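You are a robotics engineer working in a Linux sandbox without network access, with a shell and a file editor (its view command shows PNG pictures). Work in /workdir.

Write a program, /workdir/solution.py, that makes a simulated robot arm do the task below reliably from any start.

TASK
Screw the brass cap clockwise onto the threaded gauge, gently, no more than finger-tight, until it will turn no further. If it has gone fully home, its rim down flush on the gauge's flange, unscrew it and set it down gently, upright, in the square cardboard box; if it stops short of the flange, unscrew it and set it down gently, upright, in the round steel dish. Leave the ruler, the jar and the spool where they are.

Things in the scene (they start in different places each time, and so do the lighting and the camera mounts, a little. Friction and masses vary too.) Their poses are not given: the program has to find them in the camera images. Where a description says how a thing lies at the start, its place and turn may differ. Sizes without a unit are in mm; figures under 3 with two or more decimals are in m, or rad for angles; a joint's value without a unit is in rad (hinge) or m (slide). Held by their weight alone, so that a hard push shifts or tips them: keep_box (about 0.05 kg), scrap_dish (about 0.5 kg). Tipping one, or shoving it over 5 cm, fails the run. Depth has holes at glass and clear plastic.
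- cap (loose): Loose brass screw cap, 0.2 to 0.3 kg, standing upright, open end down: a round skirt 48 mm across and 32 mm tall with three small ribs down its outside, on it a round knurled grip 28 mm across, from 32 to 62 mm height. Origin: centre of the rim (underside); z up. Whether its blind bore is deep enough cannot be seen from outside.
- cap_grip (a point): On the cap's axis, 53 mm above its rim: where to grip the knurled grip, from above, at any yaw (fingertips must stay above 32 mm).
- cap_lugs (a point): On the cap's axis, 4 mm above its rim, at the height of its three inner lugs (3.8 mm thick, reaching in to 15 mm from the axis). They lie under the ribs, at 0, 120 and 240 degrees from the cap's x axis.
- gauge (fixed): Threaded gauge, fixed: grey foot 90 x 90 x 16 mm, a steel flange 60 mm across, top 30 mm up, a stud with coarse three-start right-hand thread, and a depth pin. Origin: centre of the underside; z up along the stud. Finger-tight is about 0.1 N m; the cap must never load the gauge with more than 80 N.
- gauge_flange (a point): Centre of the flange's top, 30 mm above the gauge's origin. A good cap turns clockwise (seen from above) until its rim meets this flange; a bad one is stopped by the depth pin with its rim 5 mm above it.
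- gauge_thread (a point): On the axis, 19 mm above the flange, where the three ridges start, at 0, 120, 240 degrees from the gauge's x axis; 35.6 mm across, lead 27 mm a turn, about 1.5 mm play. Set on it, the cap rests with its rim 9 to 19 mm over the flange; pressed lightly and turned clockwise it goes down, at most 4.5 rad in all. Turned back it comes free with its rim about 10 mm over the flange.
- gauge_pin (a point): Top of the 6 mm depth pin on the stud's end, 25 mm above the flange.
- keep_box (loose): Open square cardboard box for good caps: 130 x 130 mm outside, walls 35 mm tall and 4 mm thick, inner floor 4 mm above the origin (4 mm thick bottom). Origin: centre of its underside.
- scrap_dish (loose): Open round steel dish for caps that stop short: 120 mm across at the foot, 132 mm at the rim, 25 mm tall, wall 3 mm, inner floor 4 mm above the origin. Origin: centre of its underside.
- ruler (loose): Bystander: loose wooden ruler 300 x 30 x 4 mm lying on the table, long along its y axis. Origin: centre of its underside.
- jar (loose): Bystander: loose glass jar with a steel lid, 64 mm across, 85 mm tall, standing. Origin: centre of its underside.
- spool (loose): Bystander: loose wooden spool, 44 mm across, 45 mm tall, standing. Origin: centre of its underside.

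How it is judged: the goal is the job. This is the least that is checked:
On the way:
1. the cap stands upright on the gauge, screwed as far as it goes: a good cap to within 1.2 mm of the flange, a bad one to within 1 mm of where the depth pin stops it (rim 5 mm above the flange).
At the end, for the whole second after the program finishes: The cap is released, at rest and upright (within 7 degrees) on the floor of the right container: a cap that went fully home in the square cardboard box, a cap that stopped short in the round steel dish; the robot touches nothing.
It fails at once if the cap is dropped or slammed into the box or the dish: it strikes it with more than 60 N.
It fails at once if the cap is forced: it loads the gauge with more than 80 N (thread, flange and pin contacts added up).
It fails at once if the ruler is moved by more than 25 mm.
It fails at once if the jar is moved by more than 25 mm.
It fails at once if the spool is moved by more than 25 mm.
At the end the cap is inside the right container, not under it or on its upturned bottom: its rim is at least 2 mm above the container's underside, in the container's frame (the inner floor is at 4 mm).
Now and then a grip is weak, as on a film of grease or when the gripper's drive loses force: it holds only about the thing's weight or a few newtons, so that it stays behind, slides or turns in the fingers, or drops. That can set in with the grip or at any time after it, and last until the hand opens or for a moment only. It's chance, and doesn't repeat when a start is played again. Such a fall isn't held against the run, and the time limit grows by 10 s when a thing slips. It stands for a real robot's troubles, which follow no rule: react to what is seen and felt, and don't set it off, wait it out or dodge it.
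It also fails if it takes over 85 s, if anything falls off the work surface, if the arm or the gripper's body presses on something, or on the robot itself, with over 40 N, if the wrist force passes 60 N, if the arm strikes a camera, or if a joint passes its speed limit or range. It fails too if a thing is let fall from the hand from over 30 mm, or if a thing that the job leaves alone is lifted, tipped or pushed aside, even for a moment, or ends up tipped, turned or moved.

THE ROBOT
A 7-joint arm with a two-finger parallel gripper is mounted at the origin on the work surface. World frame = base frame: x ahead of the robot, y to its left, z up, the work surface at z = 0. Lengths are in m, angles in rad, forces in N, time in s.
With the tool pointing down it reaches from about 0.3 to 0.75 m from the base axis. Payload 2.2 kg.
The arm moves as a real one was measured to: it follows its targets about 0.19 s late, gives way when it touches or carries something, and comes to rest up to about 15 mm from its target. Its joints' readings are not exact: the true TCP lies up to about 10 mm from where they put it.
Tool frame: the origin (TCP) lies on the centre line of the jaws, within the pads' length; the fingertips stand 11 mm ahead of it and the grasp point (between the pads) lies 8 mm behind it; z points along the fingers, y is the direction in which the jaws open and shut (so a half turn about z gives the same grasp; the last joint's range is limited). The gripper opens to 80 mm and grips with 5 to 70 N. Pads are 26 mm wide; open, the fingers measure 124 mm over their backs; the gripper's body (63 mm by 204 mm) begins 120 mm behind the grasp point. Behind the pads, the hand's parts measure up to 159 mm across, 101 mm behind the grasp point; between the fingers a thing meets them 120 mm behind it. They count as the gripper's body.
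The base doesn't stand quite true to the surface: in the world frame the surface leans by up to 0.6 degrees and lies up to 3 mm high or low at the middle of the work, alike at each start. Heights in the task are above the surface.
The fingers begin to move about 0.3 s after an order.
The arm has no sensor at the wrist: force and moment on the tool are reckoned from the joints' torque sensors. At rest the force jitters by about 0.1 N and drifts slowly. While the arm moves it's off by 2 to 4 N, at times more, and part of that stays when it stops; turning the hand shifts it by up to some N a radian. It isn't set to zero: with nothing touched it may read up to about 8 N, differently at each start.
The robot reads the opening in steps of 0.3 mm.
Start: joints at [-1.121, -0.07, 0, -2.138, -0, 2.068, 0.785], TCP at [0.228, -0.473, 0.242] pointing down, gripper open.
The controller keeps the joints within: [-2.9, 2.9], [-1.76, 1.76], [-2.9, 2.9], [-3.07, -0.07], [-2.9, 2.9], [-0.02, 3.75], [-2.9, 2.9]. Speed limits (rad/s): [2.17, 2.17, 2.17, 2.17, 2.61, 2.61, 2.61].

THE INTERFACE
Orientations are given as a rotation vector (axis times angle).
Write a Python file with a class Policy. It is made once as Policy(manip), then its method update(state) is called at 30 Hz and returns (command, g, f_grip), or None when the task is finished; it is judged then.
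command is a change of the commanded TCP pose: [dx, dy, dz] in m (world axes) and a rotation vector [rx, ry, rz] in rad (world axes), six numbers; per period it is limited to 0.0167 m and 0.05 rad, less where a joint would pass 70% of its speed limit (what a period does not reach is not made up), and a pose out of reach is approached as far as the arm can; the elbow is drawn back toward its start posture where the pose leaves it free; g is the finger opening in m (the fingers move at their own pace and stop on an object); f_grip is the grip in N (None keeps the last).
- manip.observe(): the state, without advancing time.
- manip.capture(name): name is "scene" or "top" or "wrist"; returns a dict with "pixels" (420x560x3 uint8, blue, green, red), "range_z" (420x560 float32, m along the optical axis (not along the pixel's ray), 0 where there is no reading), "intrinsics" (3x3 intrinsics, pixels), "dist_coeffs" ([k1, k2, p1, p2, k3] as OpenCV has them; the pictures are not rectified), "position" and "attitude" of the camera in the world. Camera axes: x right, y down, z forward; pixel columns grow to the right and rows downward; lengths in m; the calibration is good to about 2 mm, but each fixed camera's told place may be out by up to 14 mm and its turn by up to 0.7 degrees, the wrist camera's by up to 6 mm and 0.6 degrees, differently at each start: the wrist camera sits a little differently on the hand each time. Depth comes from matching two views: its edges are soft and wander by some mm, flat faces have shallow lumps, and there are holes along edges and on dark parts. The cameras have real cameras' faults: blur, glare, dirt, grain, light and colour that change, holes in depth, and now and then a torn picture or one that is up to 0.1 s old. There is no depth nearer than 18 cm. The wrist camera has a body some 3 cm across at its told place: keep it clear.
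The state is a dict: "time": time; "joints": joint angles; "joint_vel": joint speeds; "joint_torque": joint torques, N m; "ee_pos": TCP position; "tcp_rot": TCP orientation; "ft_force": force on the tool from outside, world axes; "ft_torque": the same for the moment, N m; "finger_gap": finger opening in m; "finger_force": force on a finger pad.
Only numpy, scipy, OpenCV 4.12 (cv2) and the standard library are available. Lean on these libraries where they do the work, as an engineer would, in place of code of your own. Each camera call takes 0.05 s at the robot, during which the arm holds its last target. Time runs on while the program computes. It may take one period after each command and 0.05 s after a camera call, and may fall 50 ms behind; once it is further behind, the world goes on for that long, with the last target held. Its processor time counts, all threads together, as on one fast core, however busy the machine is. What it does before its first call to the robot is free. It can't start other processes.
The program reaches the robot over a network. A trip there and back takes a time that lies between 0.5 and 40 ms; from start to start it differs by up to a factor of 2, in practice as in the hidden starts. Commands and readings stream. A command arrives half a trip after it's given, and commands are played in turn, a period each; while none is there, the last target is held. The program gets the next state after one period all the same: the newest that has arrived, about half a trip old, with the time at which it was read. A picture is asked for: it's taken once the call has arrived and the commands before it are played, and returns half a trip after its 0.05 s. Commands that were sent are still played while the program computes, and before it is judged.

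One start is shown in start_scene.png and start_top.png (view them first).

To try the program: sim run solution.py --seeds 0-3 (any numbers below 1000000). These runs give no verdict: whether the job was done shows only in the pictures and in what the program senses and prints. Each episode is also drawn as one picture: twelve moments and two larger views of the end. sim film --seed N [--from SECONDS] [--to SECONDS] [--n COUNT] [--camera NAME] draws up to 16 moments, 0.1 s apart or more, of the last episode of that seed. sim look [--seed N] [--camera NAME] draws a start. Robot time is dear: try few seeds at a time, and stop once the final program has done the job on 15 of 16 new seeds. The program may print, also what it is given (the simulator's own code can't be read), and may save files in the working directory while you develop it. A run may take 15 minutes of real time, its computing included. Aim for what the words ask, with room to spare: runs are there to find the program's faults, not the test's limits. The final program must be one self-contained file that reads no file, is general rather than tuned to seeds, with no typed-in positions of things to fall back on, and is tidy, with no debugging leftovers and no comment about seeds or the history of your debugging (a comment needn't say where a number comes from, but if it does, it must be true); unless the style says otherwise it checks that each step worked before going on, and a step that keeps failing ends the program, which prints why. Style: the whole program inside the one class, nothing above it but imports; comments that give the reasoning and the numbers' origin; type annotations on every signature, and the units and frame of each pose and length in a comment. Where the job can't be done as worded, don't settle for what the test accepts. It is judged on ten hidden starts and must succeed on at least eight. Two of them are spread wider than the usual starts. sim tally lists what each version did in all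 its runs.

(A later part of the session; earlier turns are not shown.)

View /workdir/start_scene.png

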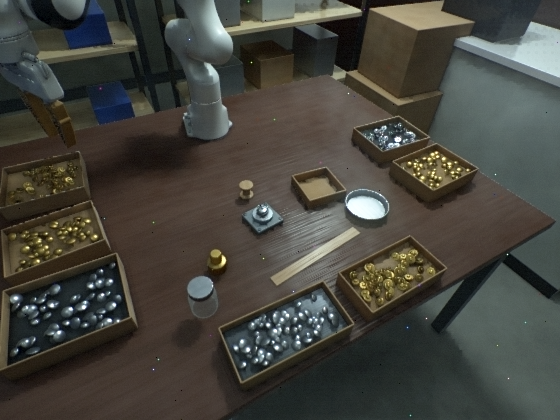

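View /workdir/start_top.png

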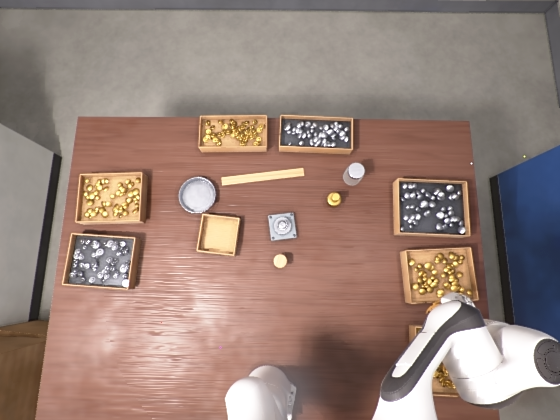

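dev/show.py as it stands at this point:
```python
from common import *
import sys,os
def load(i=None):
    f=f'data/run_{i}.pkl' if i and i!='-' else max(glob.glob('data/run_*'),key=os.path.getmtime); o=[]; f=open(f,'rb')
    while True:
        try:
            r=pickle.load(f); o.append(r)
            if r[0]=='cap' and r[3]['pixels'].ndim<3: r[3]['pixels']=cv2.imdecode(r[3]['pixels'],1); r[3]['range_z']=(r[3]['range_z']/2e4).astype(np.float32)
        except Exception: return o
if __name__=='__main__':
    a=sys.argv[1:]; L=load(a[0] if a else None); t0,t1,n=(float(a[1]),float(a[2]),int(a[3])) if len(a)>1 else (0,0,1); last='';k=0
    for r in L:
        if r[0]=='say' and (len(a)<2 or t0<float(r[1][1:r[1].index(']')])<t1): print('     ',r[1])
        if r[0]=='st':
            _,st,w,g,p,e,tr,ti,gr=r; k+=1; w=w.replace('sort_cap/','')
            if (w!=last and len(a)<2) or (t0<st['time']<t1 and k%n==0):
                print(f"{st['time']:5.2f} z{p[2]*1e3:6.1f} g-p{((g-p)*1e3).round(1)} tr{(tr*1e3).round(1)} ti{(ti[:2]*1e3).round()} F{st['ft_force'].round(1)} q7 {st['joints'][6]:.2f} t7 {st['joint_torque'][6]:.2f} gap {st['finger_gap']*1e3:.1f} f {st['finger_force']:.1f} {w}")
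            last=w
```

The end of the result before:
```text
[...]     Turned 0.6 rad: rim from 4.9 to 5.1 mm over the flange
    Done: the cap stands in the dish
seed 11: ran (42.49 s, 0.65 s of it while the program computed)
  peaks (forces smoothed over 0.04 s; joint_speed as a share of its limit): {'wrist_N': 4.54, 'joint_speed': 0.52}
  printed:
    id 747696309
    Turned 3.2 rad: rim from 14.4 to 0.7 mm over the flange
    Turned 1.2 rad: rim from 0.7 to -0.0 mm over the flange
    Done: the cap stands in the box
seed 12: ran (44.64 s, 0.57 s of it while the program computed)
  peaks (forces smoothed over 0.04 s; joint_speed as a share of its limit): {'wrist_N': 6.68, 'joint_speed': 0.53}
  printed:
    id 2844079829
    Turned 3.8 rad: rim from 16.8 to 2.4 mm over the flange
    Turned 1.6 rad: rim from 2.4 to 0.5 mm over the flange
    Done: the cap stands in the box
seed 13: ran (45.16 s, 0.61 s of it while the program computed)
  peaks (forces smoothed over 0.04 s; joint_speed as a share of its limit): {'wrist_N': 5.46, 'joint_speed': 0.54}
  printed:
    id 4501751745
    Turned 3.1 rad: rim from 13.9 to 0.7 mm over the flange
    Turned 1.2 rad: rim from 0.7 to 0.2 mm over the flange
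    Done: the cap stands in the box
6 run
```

```bash
cd /workdir; for i in 850448033 745474508 2844079829; do python3 dev/show.py $i | grep -v -e circle -e capfit| awk '!/hold/ || $1!=l {print} {l=$1}' | cut -c1-150 | sed -n '18,200p'; echo; done; ls -t pics | head -6
```

```text
11.16 z 123.5 g-p[-6.5  5.5  3.8] tr[ 6.2 -2.9  0.1] ti[ 15. -18.] F[ 7.  -8.9 -1.5] q7 -2.51 t7 0.41 gap 48.2 f 0.0 grasp/glide
11.66 z 109.6 g-p[ -3.    0.4 -18. ] tr[ 5.2 -2.2  0.6] ti[12. -2.] F[ 5.4 -8.   0.7] q7 -2.51 t7 0.33 gap 48.2 f 0.0 grasp/settle
11.93 z  93.1 g-p[-0.8  1.2 -1.6] tr[ 5.1 -1.6  0.7] ti[10. -8.] F[ 4.3 -8.6 -1.3] q7 -2.51 t7 0.05 gap 48.2 f 0.0 grasp/glide
12.96 z  59.7 g-p[-1.   0.6 -8.1] tr[ 4.5 -1.1  0.9] ti[11. -6.] F[ 5.6 -8.9  0.4] q7 -2.51 t7 0.31 gap 48.2 f 0.0 grasp/settle
13.36 z  53.3 g-p[-0.8  0.5 -1.7] tr[ 3.   0.2 -0. ] ti[ 9. -7.] F[ 5.4 -9.7 -0.8] q7 -2.51 t7 0.18 gap 48.2 f 0.0 grasp/close
13.96 z  52.0 g-p[ 0.2 -0.8 -0.4] tr[ 2.   0.2 -1.5] ti[ 6. -6.] F[  5.3 -10.    0.3] q7 -2.51 t7 0.10 gap 25.5 f 20.0 grasp/close/wait
      [14.2] hold [0.0003 0.     0.0526] 0.0001 [ 0.03 -0.01]
14.16 z  -0.6 g-p[ 0.5 -0.4  0. ] tr[ 2.   0.2 -1.6] ti[ 6. -6.] F[ 5.5 -9.6  0.2] q7 -2.51 t7 0.09 gap 25.5 f 20.0 seat/travel/glide
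14.93 z  38.1 g-p[-1.   1.6 36.5] tr[ 2.1  0.1 -1.5] ti[ 7. -2.] F[  4.7 -10.   -3.1] q7 -2.51 t7 -0.14 gap 25.5 f 20.0 seat/travel/settle
15.32 z  64.3 g-p[-1.3  1.7 10.3] tr[1.3 1.  0.9] ti[11.  6.] F[ 3.5 -8.5 -4.6] q7 -2.51 t7 -0.27 gap 25.5 f 20.0 seat/travel/glide
16.56 z  73.0 g-p[19.5 10.6  2.2] tr[1.2 1.3 2.1] ti[-10.  22.] F[ 7.3 -6.7 -4. ] q7 -2.51 t7 0.05 gap 25.5 f 20.0 seat/glide
16.59 z  72.7 g-p[16.4  5.5  2.4] tr[1.2 1.3 2.1] ti[-12.  21.] F[ 6.8 -4.7 -3.2] q7 -2.51 t7 0.19 gap 25.5 f 20.0 seat/settle
      [17.8] hold [0.0003 0.     0.0526] 0.0748 [ 0.04 -0.01]
17.79 z  75.5 g-p[ 0.7 -1.  -0.7] tr[ 7.  -5.2  7.5] ti[-11.   7.] F[ 3.9 -7.  -5.1] q7 -2.51 t7 -0.60 gap 25.5 f 20.0 seat/lower
21.70 z  46.3 g-p[-1.4  0.1 -6.3] tr[ 9.7 -2.8  6.1] ti[  1. -18.] F[ 6.5 -8.9  1.6] q7 -2.51 t7 -0.39 gap 25.5 f 20.0 grade/wait
      [22.1] hold [0.0018 0.     0.0529] 0.0459 [-0.   -0.01]
22.10 z  46.1 g-p[-2.5  0.2 -6.3] tr[ 9.6 -2.8  6.1] ti[  2. -15.] F[ 6.8 -8.3  0.8] q7 -2.51 t7 -0.37 gap 26.5 f 5.0 grade/turn_down
25.57 z  35.1 g-p[-1.4 -0.5 -6.5] tr[1.6 2.5 6.1] ti[6. 3.] F[-1.  -6.5 -0.7] q7 0.74 t7 1.71 gap 26.5 f 5.0 grade/turn_down/wait
      [26.0] hold [-0.0014  0.      0.0528] 0.0351 [0.1  0.02]
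26.04 z  88.0 g-p[-1.2 -0.3 -0. ] tr[1.6 2.5 6.1] ti[6. 3.] F[-1.3 -5.5 -0.4] q7 0.97 t7 1.38 gap 26.5 f 5.0 grade/regrip/open
26.81 z  87.9 g-p[-1.2 -0.9  0.1] tr[1.4 2.4 6.1] ti[1. 3.] F[-1.9 -5.8 -0.3] q7 0.99 t7 1.23 gap 45.7 f 0.0 grade/regrip/glide
27.41 z  87.1 g-p[ 2.4 -4.4  0.1] tr[ 1.3 -1.8  6.4] ti[-14.   1.] F[-3.2 -7.6 -0.3] q7 0.61 t7 1.40 gap 48.2 f 0.0 grade/regrip/settle
28.21 z  88.3 g-p[ 0.5 -0.6 -1.1] tr[ 3.7 -4.   5.4] ti[-7.  4.] F[-2.4 -8.3 -1.8] q7 0.43 t7 1.38 gap 48.2 f 0.0 grade/regrip/close
28.81 z  88.3 g-p[ 0.5  0.4 -1. ] tr[ 5.2 -3.6  2.4] ti[-6.  4.] F[-2.1 -8.2 -1.2] q7 0.43 t7 1.40 gap 26.5 f 5.0 grade/regrip/close/wait
      [29.0] hold [-0.0024  0.      0.0527] 0.0353 [0.1  0.03]
29.01 z  35.5 g-p[ 0.4 -0.  -1.3] tr[ 5.3 -3.6  2.4] ti[-6.  4.] F[-2.2 -8.3 -1.1] q7 0.43 t7 1.45 gap 26.5 f 5.0 grade/turn_down
29.65 z  35.4 g-p[ 0.6 -0.2 -2.7] tr[ 5.9 -3.7  2.4] ti[-5.  4.] F[-4.8 -5.4 -0.4] q7 0.77 t7 1.87 gap 26.5 f 5.0 grade/turn_down/wait
      [30.1] hold [-0.0039  0.      0.0522] 0.0359 [0.2  0.03]
30.12 z  36.0 g-p[ 0.5 -0.9 -2.7] tr[ 5.9 -3.7  2.4] ti[-2.  4.] F[-2.9 -5.1  0.2] q7 0.99 t7 1.62 gap 26.5 f 5.0 unscrew/wait
      [30.6] hold [-0.004   0.      0.0521] 0.036 [0.21 0.02]
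30.62 z  36.1 g-p[ 0.5 -0.9 -2.2] tr[ 5.9 -3.8  2.4] ti[-2.  4.] F[-1.2 -4.2 -0.2] q7 1.00 t7 1.43 gap 25.5 f 20.0 unscrew
33.02 z  42.3 g-p[-6.2 -0.9  9.3] tr[-0.1 -3.6  2.4] ti[-9.  7.] F[  2.5 -11.9  -2.9] q7 -1.10 t7 1.48 gap 25.5 f 20.0 unscrew/wait
      [33.3] hold [-0.0024  0.      0.0525] 0.0428 [0.18 0.01]
33.33 z  43.0 g-p[-5.6 -1.2  8.9] tr[-2.1 -4.2  2.4] ti[-9.  8.] F[  7.  -11.2  -4.9] q7 -1.31 t7 1.75 gap 25.5 f 20.0 unscrew
      [34.4] hold [-0.0021  0.      0.0527] 0.0554 [0.17 0.01]
34.43 z  55.4 g-p[-1.1  0.8 14. ] tr[-5.7 -5.2  3.2] ti[-3.  5.] F[  4.9 -10.   -5. ] q7 -1.34 t7 1.29 gap 25.5 f 20.0 put_away/travel/glide
34.60 z  58.6 g-p[-0.6  1.3 11.9] tr[-5.8 -5.   5. ] ti[-1.  5.] F[  4.7 -10.2  -4.7] q7 -1.34 t7 1.25 gap 25.5 f 20.0 put_away/travel/settle
34.77 z  61.6 g-p[-0.2  1.9  9. ] tr[-5.9 -4.5  7.8] ti[1. 4.] F[  3.9 -10.3  -5.2] q7 -1.34 t7 1.10 gap 25.5 f 20.0 put_away/travel/glide
      [35.8] hold [-0.002   0.      0.0527] 0.0651 [0.17 0.01]
35.83 z  65.6 g-p[-4.3 15.5  1.6] tr[-5.9 -4.2  8.8] ti[  7. -14.] F[ 4.6 -9.9 -4.3] q7 -1.35 t7 1.47 gap 25.5 f 20.0 put_away/look
      [36.4] match dish [0.8616 0.3855 0.3245] 0.0011
      [36.5] match dish [0.8532 0.3809 0.3374] 0.0011
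36.63 z  66.0 g-p[5.9 3.1 0.8] tr[-5.4 -4.1  8.9] ti[ 12. -15.] F[ 6.1 -8.1 -4.2] q7 -1.35 t7 1.30 gap 25.5 f 20.0 put_away/glide
36.93 z  64.3 g-p[ 5.1  0.4 -8.7] tr[-4.1 -3.6  9. ] ti[ 22. -22.] F[ 5.4 -8.8 -3.3] q7 -1.35 t7 1.04 gap 25.5 f 20.0 put_away/settle
      [37.1] hold [-0.002   0.      0.0526] 0.0578 [0.17 0.01]
37.10 z  59.0 g-p[ 5.7  4.3 -3.4] tr[-2.6 -2.5  8.4] ti[ 19. -15.] F[ 4.9 -8.9 -4.3] q7 -1.35 t7 0.92 gap 25.5 f 20.0 put_away/glide
37.81 z  39.9 g-p[  7.3   4.1 -15.7] tr[-1.7 -1.7  8.5] ti[10. -4.] F[  5.6 -10.   -4.1] q7 -1.35 t7 1.18 gap 25.5 f 20.0 put_away/lower
39.94 z  59.7 g-p[-2.4  0.4 -0. ] tr[11.4  3.8  3.2] ti[ 6. -2.] F[  3.1 -10.8   1.3] q7 -1.35 t7 0.76 gap 25.5 f 20.0 put_away/let_go/open
40.51 z  61.9 g-p[-5.4 -1.5 -1.8] tr[11.1  3.7  3.1] ti[5. 4.] F[  3.6 -11.4  -0.2] q7 -1.35 t7 0.80 gap 45.4 f 0.0 put_away/let_go/glide
41.17 z 101.2 g-p[-14.6  -3.3  23.5] tr[10.3  3.5  2.7] ti[ 7. 18.] F[ 6.4 -9.6  0.4] q7 -1.35 t7 1.19 gap 48.2 f 0.0 put_away/look
      [41.8] match cap [0.9765 0.3689 0.    ] 0.0085
      [41.9] match cap [0.9788 0.2378 0.    ] 0.0085
42.04 z 124.1 g-p[-14.   -2.7   0.6] tr[10.3  3.5  2.7] ti[ 8. 25.] F[ 5.1 -9.5 -0.4] q7 -1.35 t7 0.91 gap 48.2 f 0.0 

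10.47 z 127.5 g-p[2.2 3.6 2. ] tr[ 2.2 -5.3 -0.6] ti[32.  5.] F[4.5 7.3 2.4] q7 -2.54 t7 0.81 gap 48.2 f 0.0 grasp/glide
10.97 z 110.8 g-p[  5.9  -1.9 -19.2] tr[ 2.6 -4.6 -0.3] ti[13. -4.] F[4.9 6.1 7.1] q7 -2.54 t7 0.69 gap 48.2 f 0.0 grasp/settle
11.60 z  92.6 g-p[ 1.7  0.6 -1.1] tr[ 7.2 -5.9  2.2] ti[11. -5.] F[5.8 6.7 3.2] q7 -2.54 t7 0.82 gap 48.2 f 0.0 grasp/glide
12.60 z  59.7 g-p[ 0.1  0.4 -8.1] tr[ 7.4 -5.3  1.2] ti[ 5. -9.] F[6.4 6.9 4.6] q7 -2.54 t7 0.84 gap 48.2 f 0.0 grasp/settle
12.90 z  52.8 g-p[ 0.   0.4 -1.2] tr[ 7.6 -4.7  1. ] ti[  4. -10.] F[6.3 6.2 5.2] q7 -2.54 t7 0.72 gap 48.2 f 0.0 grasp/close
13.53 z  53.0 g-p[-1.3  0.1 -1.4] tr[ 6.2 -3.8 -1. ] ti[ 4. -6.] F[6.6 7.1 5.5] q7 -2.54 t7 0.81 gap 25.5 f 20.0 grasp/close/wait
      [13.7] hold [0.0017 0.     0.0537] 0.0001 [ 0.03 -0.02]
13.73 z  -0.7 g-p[-1.   0.3 -0.9] tr[ 6.1 -3.8 -1.2] ti[ 4. -6.] F[6.3 6.9 6.1] q7 -2.54 t7 0.80 gap 25.5 f 20.0 seat/travel/glide
14.52 z  36.6 g-p[-5.6  4.9 38. ] tr[ 5.9 -3.7 -1.3] ti[10.  5.] F[5.9 5.8 0.7] q7 -2.54 t7 0.71 gap 25.5 f 20.0 seat/travel/settle
15.58 z  69.1 g-p[-2.2  2.5  5.5] tr[-1.1  1.4 11.7] ti[6. 4.] F[ 5.7  7.1 -1.2] q7 -2.54 t7 0.86 gap 25.5 f 20.0 seat/travel/glide
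17.02 z  77.3 g-p[ 6.2  6.8 -2.7] tr[-1.4  1.8 12.2] ti[-29. -11.] F[5.2 7.8 1.3] q7 -2.53 t7 0.54 gap 25.5 f 20.0 seat/glide
17.05 z  77.4 g-p[ 5.2  1.6 -2.8] tr[-1.4  1.8 12.2] ti[-29. -11.] F[4.5 9.6 0.2] q7 -2.53 t7 0.82 gap 25.5 f 20.0 seat/settle
      [18.4] hold [0.0018 0.     0.0538] 0.0765 [ 0.03 -0.01]
18.38 z  76.4 g-p[ 1.7  0.4 -2.3] tr[ 4.3 -6.5  5.2] ti[-5. -4.] F[ 4.3  7.7 -0. ] q7 -2.53 t7 0.70 gap 25.5 f 20.0 seat/lower
22.23 z  39.7 g-p[-0.9 -0.2 -6.2] tr[ 5.6 -5.2  2.9] ti[3. 0.] F[3.6 7.  6.1] q7 -2.52 t7 0.53 gap 25.5 f 20.0 grade/wait
      [22.6] hold [0.0027 0.     0.0535] 0.0403 [ 0.01 -0.03]
22.62 z  39.8 g-p[-1.6  0.3 -6.2] tr[ 5.5 -5.2  2.9] ti[4. 2.] F[3.8 7.2 6. ] q7 -2.52 t7 0.56 gap 26.5 f 5.0 grade/turn_down
24.96 z  34.2 g-p[-1.8  0.4 -6.4] tr[2.6 0.2 2.9] ti[7. 2.] F[3.5 3.7 9.3] q7 -0.55 t7 1.61 gap 26.5 f 5.1 grade/turn_down/wait
      [25.4] hold [0.0025 0.     0.0527] 0.0349 [0.08 0.03]
25.43 z  87.1 g-p[-0.8  1.3 -0. ] tr[2.6 0.2 2.9] ti[8. 0.] F[1.8 3.6 8.3] q7 -0.31 t7 1.47 gap 26.5 f 5.1 grade/regrip/open
26.23 z  87.3 g-p[-0.5  1.9 -0.3] tr[2.4 0.3 2.8] ti[7. 1.] F[5.4 2.9 2.3] q7 -0.30 t7 1.45 gap 45.0 f 0.0 grade/regrip/glide
26.40 z  87.2 g-p[ 1.8  3.7 -0.7] tr[2.4 1.  2.6] ti[5. 1.] F[5.5 2.6 2. ] q7 -0.30 t7 1.25 gap 47.8 f 0.0 grade/regrip/settle
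27.33 z  87.0 g-p[ 0.5 -0.5 -0.4] tr[ 3.5 -1.7  0.5] ti[-2.  4.] F[4.8 3.2 2.5] q7 -0.30 t7 0.56 gap 48.2 f 0.0 grade/regrip/close
27.93 z  87.0 g-p[ 0.  -0.2 -0.5] tr[ 4.3 -2.9 -0.7] ti[-5.  6.] F[5.5 4.  2.2] q7 -0.30 t7 0.61 gap 26.5 f 5.1 grade/regrip/close/wait
      [28.1] hold [-0.0022  0.      0.0523] 0.0351 [ 0.1  -0.01]
28.13 z  34.6 g-p[-0.3 -0.5 -0.7] tr[ 4.3 -3.  -0.7] ti[-5.  6.] F[5.2 3.6 2.6] q7 -0.30 t7 0.64 gap 26.5 f 5.0 grade/turn_down
28.78 z  34.0 g-p[ 1.3  0.3 -2.6] tr[ 4.3 -3.3 -0.7] ti[-6.  4.] F[-2.6  6.5  9.9] q7 0.01 t7 0.92 gap 26.5 f 5.0 grade/turn_down/wait
      [29.2] hold [0.0002 0.     0.0508] 0.0351 [ 0.14 -0.02]
29.25 z  34.7 g-p[ 3.1 -0.7 -1.8] tr[ 4.3 -3.3 -0.7] ti[-4.  1.] F[-1.7  4.6  7.2] q7 0.25 t7 0.95 gap 26.5 f 5.0 unscrew/wait
      [29.8] hold [0.0003 0.     0.051 ] 0.035 [ 0.13 -0.01]
29.79 z  34.5 g-p[ 3.1 -0.7 -1.3] tr[ 4.4 -3.4 -0.7] ti[-4.  1.] F[-2.6  4.9  8.2] q7 0.26 t7 0.91 gap 25.5 f 20.0 unscrew
32.47 z  42.4 g-p[-3.2 -1.8 12.6] tr[ 5.4 -8.8 -0.7] ti[-8. 11.] F[2.8 7.9 1.4] q7 -2.08 t7 0.51 gap 25.5 f 20.0 unscrew/wait
      [32.8] hold [0.0021 0.     0.0512] 0.0441 [ 0.1  -0.02]
32.77 z  43.5 g-p[-3.7 -1.5 11.9] tr[ 4.  -9.6 -0.7] ti[-9. 11.] F[2.8 8.7 3. ] q7 -2.31 t7 0.35 gap 25.5 f 20.0 unscrew
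      [34.0] hold [0.0019 0.     0.0515] 0.0561 [ 0.1  -0.01]
33.98 z  55.0 g-p[-1.5  4.2 18.5] tr[ 1.2 -9.1  0.4] ti[-2.  6.] F[6.2 6.  0.9] q7 -2.34 t7 -0.27 gap 25.5 f 20.0 put_away/travel/glide
34.33 z  60.4 g-p[-1.1  3.6  4.8] tr[ 0.1 -6.8  6. ] ti[1. 6.] F[6.2 5.5 2.4] q7 -2.34 t7 -0.25 gap 25.5 f 20.0 put_away/travel/settle
34.49 z  60.3 g-p[-1.1  3.1  4.8] tr[-0.8 -5.7  8.2] ti[2. 6.] F[5.9 4.6 1.8] q7 -2.34 t7 -0.32 gap 25.5 f 20.0 put_away/travel/glide
      [36.4] hold [0.0016 0.     0.0514] 0.0615 [ 0.1  -0.01]
36.39 z  63.1 g-p[19.9 14.6 -5.3] tr[-1.1 -5.1  9.4] ti[-7.  0.] F[4.1 8.6 2.3] q7 -2.29 t7 -0.20 gap 25.5 f 20.0 put_away/look
      [37.0] match dish [0.8477 0.3371 0.2979] 0.0012
      [37.1] match dish [0.8522 0.3387 0.2963] 0.0011
37.23 z  59.2 g-p[ 7.2  6.4 -1.7] tr[-0.7 -4.7  9.3] ti[12.  1.] F[3.1 8.1 3. ] q7 -2.29 t7 -0.52 gap 25.5 f 20.0 put_away/glide
37.37 z  59.2 g-p[ 8.4  8.1 -2.8] tr[ 1.3 -3.1  8.7] ti[ 26. -15.] F[3.3 8.4 3. ] q7 -2.29 t7 -0.52 gap 25.5 f 20.0 put_away/settle
      [38.1] hold [0.0014 0.     0.0512] 0.0555 [ 0.11 -0.01]
38.07 z  57.1 g-p[ 3.6  4.7 -0.7] tr[9.  7.5 5.5] ti[15. -3.] F[2.5 8.6 0.6] q7 -2.31 t7 -0.40 gap 25.5 f 20.0 put_away/glide
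38.77 z  35.7 g-p[  0.1   0.4 -10.7] tr[9.6 8.1 5.5] ti[ 6. -3.] F[ 5.1  6.1 -0.4] q7 -2.32 t7 -0.95 gap 25.5 f 20.0 put_away/lower
41.04 z  57.7 g-p[-2.3 -1.3 -0. ] tr[3.1 5.4 4.2] ti[3. 0.] F[3.6 7.7 5.5] q7 -2.34 t7 -0.69 gap 25.5 f 20.0 put_away/let_go/open
41.61 z  57.8 g-p[-2.3 -1.8  0.4] tr[2.8 5.3 4.2] ti[3. 1.] F[4.2 7.5 3.4] q7 -2.34 t7 -0.69 gap 44.3 f 0.0 put_away/let_go/glide
42.27 z 100.1 g-p[-7.3 -3.3 22.6] tr[2.3 5.1 4.3] ti[-6. 22.] F[6.6 7.4 3.3] q7 -2.35 t7 -1.14 gap 48.2 f 0.0 put_away/look
      [42.9] match cap [0.9836 0.262  0.24  ] 0.0088
      [43.1] match cap [0.9856 0.2769 0.2287] 0.0087
43.17 z 124.2 g-p[-5.2 -2.7 -1.5] tr[2.3 5.1 4.3] ti[-6. 24.] F[4.7 7.9 3.8] q7 -2.35 t7 -0.79 gap 48.2 f 0.0 

 9.69 z 131.3 g-p[-3.8 -1.1  2.4] tr[ 5.3 -5.1 -0.4] ti[ 4. 20.] F[3.  6.5 0.7] q7 -2.53 t7 -0.27 gap 48.2 f 0.0 grasp/glide
10.19 z 116.5 g-p[  2.1  -4.  -18.9] tr[ 4.6 -5.4 -0.1] ti[-3.  3.] F[ 4.9  6.8 -0.5] q7 -2.53 t7 0.02 gap 48.2 f 0.0 grasp/settle
10.49 z  95.8 g-p[ 2.7 -1.9  1.7] tr[ 5.3 -6.   0.7] ti[-4. -8.] F[ 4.5  6.4 -1.3] q7 -2.53 t7 -0.03 gap 48.2 f 0.0 grasp/glide
11.49 z  66.7 g-p[-1.5  0.5 -9.1] tr[ 6.3 -6.8  1.8] ti[-2. -6.] F[3.4 4.6 1. ] q7 -2.53 t7 -0.02 gap 48.2 f 0.0 grasp/settle
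12.69 z  57.6 g-p[-0.2 -0.1 -0. ] tr[ 0.5 -4.5 -1.9] ti[-3. -6.] F[3.5 8.1 0.4] q7 -2.53 t7 -0.27 gap 48.2 f 0.0 grasp/close
13.32 z  57.1 g-p[ 0.2 -0.5  0.5] tr[ 1.1 -5.2 -0.7] ti[-4. -6.] F[3.2 9.3 0.3] q7 -2.53 t7 -0.43 gap 25.1 f 20.0 grasp/close/wait
      [13.5] hold [0.0005 0.     0.0521] -0.0001 [ 0.02 -0.  ]
13.53 z   5.0 g-p[ 0.4 -0.7  1. ] tr[ 1.1 -5.3 -0.6] ti[-4. -6.] F[3.2 9.2 0.4] q7 -2.53 t7 -0.44 gap 25.1 f 20.0 seat/travel/glide
14.31 z  42.8 g-p[-3.5 -0.5 37.5] tr[ 1.2 -5.5 -0.4] ti[-5.  2.] F[ 3.3  8.3 -5. ] q7 -2.53 t7 -0.44 gap 25.1 f 20.0 seat/travel/settle
14.94 z  70.5 g-p[-2.1 -0.2  9.8] tr[-1.4 -7.1  5.8] ti[-5.  7.] F[ 4.1  5.9 -4.6] q7 -2.53 t7 -0.13 gap 25.1 f 20.0 seat/travel/glide
15.84 z  75.1 g-p[-6.8 21.2  5.1] tr[-1.6 -7.1  7.1] ti[ -7. -16.] F[ 3.4  6.7 -5.8] q7 -2.53 t7 0.28 gap 25.1 f 20.0 seat/glide
15.88 z  75.3 g-p[-5.5 16.1  4.9] tr[-1.6 -7.1  7.1] ti[ -7. -16.] F[ 2.1  6.5 -6.4] q7 -2.53 t7 0.08 gap 25.1 f 20.0 seat/settle
      [16.2] hold [0.0002 0.     0.052 ] 0.072 [ 0.03 -0.  ]
16.21 z  77.3 g-p[0.9 0.8 2.6] tr[-1.4 -7.4  7.5] ti[ -4. -16.] F[ 2.6  6.3 -3.3] q7 -2.53 t7 -0.01 gap 25.1 f 20.0 seat/lower
19.84 z  52.6 g-p[-2.7  0.1 -6.3] tr[ 6.4 -5.5  3.2] ti[ -7. -12.] F[3.5 8.3 2.3] q7 -2.53 t7 0.37 gap 25.1 f 20.0 grade/wait
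      [20.2] hold [0.0025 0.     0.0521] 0.0468 [-0.02 -0.01]
20.24 z  52.0 g-p[-3.8  0.1 -6.1] tr[ 6.2 -5.5  3.2] ti[-7. -9.] F[4.1 8.7 1.2] q7 -2.53 t7 0.31 gap 26.2 f 5.0 grade/turn_down
23.95 z  38.7 g-p[ 0.5 -1.1 -6.2] tr[-3.1 -4.1  3.2] ti[-4. -2.] F[ 5.5  4.6 -0.7] q7 1.00 t7 0.25 gap 26.2 f 5.0 grade/turn_down/wait
      [24.4] hold [0.0034 0.     0.0522] 0.0324 [-0.04  0.03]
24.42 z  89.9 g-p[ 0.6 -1.5  0. ] tr[-3.1 -4.1  3.2] ti[-4.  1.] F[ 4.4  5.1 -1.9] q7 1.25 t7 0.73 gap 26.2 f 5.0 grade/regrip/open
25.22 z  89.8 g-p[1.2 0.4 0. ] tr[-3.1 -4.1  3.2] ti[-4.  1.] F[ 1.8  4.2 -0.9] q7 1.25 t7 0.77 gap 45.0 f 0.0 grade/regrip/glide
25.42 z  89.9 g-p[ 5.3  0.  -0.2] tr[-2.2 -3.6  3.2] ti[-2.  1.] F[ 1.7  4.1 -2.3] q7 1.24 t7 -0.22 gap 47.8 f 0.0 grade/regrip/settle
26.75 z  90.3 g-p[ 0.8 -0.1 -0.7] tr[ 6.3 -5.2 -0.4] ti[1. 3.] F[1.6 4.4 0.4] q7 1.08 t7 -0.01 gap 48.2 f 0.0 grade/regrip/close
27.35 z  89.4 g-p[-0.5  0.3  0.2] tr[ 6.5 -4.5 -0.1] ti[1. 3.] F[ 2.4  6.2 -0.5] q7 1.08 t7 0.10 gap 26.2 f 5.4 grade/regrip/close/wait
      [27.6] hold [-0.0029  0.      0.0515] 0.0327 [-0.02  0.02]
27.55 z  37.9 g-p[-0.9 -0.  -0.1] tr[ 6.4 -4.5 -0.1] ti[1. 3.] F[ 2.1  5.5 -0.6] q7 1.08 t7 0.09 gap 26.2 f 5.0 grade/turn_down
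29.07 z  35.2 g-p[-2.4  1.1 -2.9] tr[ 4.  -3.1 -0.1] ti[ 1. -1.] F[1.2 5.9 1.4] q7 2.36 t7 1.68 gap 26.2 f 5.0 grade/turn_down/wait
      [29.5] hold [-0.007   0.      0.0502] 0.0305 [ 0.04 -0.01]
29.53 z  35.6 g-p[-1.5  2.3 -2. ] tr[ 4.  -3.1 -0.1] ti[ 1. -3.] F[-3.   6.8  4.2] q7 2.60 t7 1.66 gap 26.2 f 5.0 unscrew/wait
      [30.1] hold [-0.0074  0.      0.0499] 0.0307 [0.05 0.  ]
30.07 z  35.8 g-p[-1.4  2.2 -1.5] tr[ 3.9 -3.  -0.1] ti[ 1. -4.] F[-2.   6.8  4.5] q7 2.61 t7 1.67 gap 25.1 f 20.0 unscrew
33.65 z  48.0 g-p[-3.3 -0.4 11.9] tr[ 0.6  2.3 -0.1] ti[ 5. -4.] F[ 3.9  2.2 -4.7] q7 -0.72 t7 -1.52 gap 25.1 f 20.0 unscrew/wait
      [34.0] hold [-0.0106  0.      0.05  ] 0.0435 [ 0.1 -0. ]
33.95 z  48.9 g-p[-1.5 -0.9 11.6] tr[-0.   2.  -0.1] ti[ 5. -5.] F[ 5.3  2.5 -3.3] q7 -0.95 t7 -1.40 gap 25.1 f 20.0 unscrew
      [35.1] hold [-0.0097  0.      0.05  ] 0.0561 [ 0.09 -0.  ]
35.06 z  60.8 g-p[-2.3 -2.6 15.9] tr[-2.4  0.   0.8] ti[6. 2.] F[ 5.7  3.7 -4.6] q7 -0.98 t7 -1.22 gap 25.1 f 20.0 put_away/travel/glide
35.31 z  65.4 g-p[-1.6 -2.7  7.4] tr[-3.  -1.2  4. ] ti[7. 3.] F[ 5.7  2.9 -5.1] q7 -0.98 t7 -1.11 gap 25.1 f 20.0 put_away/travel/settle
35.48 z  66.1 g-p[-1.3 -2.3  6.7] tr[-4.  -2.5  6.4] ti[7. 3.] F[ 5.6  3.4 -5.5] q7 -0.98 t7 -1.21 gap 25.1 f 20.0 put_away/travel/glide
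      [36.5] hold [-0.0094  0.      0.0503] 0.0696 [ 0.08 -0.01]
36.51 z  76.1 g-p[27.4 15.1 -4.9] tr[-4.1 -2.7  7.3] ti[-6. 17.] F[ 5.4  3.8 -3.8] q7 -0.99 t7 -0.51 gap 25.1 f 20.0 put_away/look
      [36.8] match box [0.5892 0.519  0.514 ] 0.0016
      [37.0] match box [0.5913 0.5058 0.4945] 0.0015
37.11 z  70.5 g-p[ 9.6 -2.9  0.2] tr[-4.1 -2.7  7.3] ti[-7.  7.] F[ 5.5  4.6 -4.6] q7 -0.99 t7 -0.88 gap 25.1 f 20.0 put_away/glide
37.38 z  70.1 g-p[ 6.4 -5.1 -8.9] tr[-2.6 -3.8  7.3] ti[ 0. -1.] F[ 5.6  4.5 -4. ] q7 -0.99 t7 -0.95 gap 25.1 f 20.0 put_away/settle
      [38.2] hold [-0.0095  0.      0.0502] 0.055 [ 0.08 -0.  ]
38.17 z  61.0 g-p[6.1 1.  0.1] tr[10.4 -1.7  5.5] ti[ 4. -9.] F[ 4.8  3.9 -4.3] q7 -0.99 t7 -0.99 gap 25.1 f 20.0 put_away/glide
38.88 z  41.8 g-p[ -0.4  -0.2 -11.9] tr[11.2 -1.6  5.4] ti[ 3. -5.] F[ 4.4  3.3 -1.9] q7 -0.99 t7 -0.80 gap 25.1 f 20.0 put_away/lower
41.18 z  61.1 g-p[-1.   1.2 -0. ] tr[ 4.8 -1.5  3.5] ti[ 9. -4.] F[2.6 4.9 0.2] q7 -0.99 t7 -1.32 gap 25.1 f 20.0 put_away/let_go/open
41.75 z  61.3 g-p[-1.6  0.7  0.2] tr[ 4.7 -1.5  3.5] ti[ 9. -1.] F[3.2 5.6 0. ] q7 -0.99 t7 -1.31 gap 44.3 f 0.0 put_away/let_go/glide
42.42 z 102.0 g-p[-8.5  0.  24.1] tr[ 4.3 -1.4  3.5] ti[ 9. 20.] F[ 3.4  5.4 -0.3] q7 -0.99 t7 -1.35 gap 48.2 f 0.0 put_away/look
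      [43.1] match cap [0.981  0.0809 0.    ] 0.0094
      [43.2] match cap [0.9787 0.1445 0.    ] 0.0094
43.31 z 126.7 g-p[-7.4  0.3 -0.6] tr[ 4.3 -1.4  3.5] ti[11. 25.] F[ 4.6  4.2 -2.1] q7 -0.99 t7 -1.15 gap 48.2 f 0.0 

film_42_13.png
film_42_12.png
film_42_11.png
film_42_10.png
film_42_7.png
film_42_5.png
```

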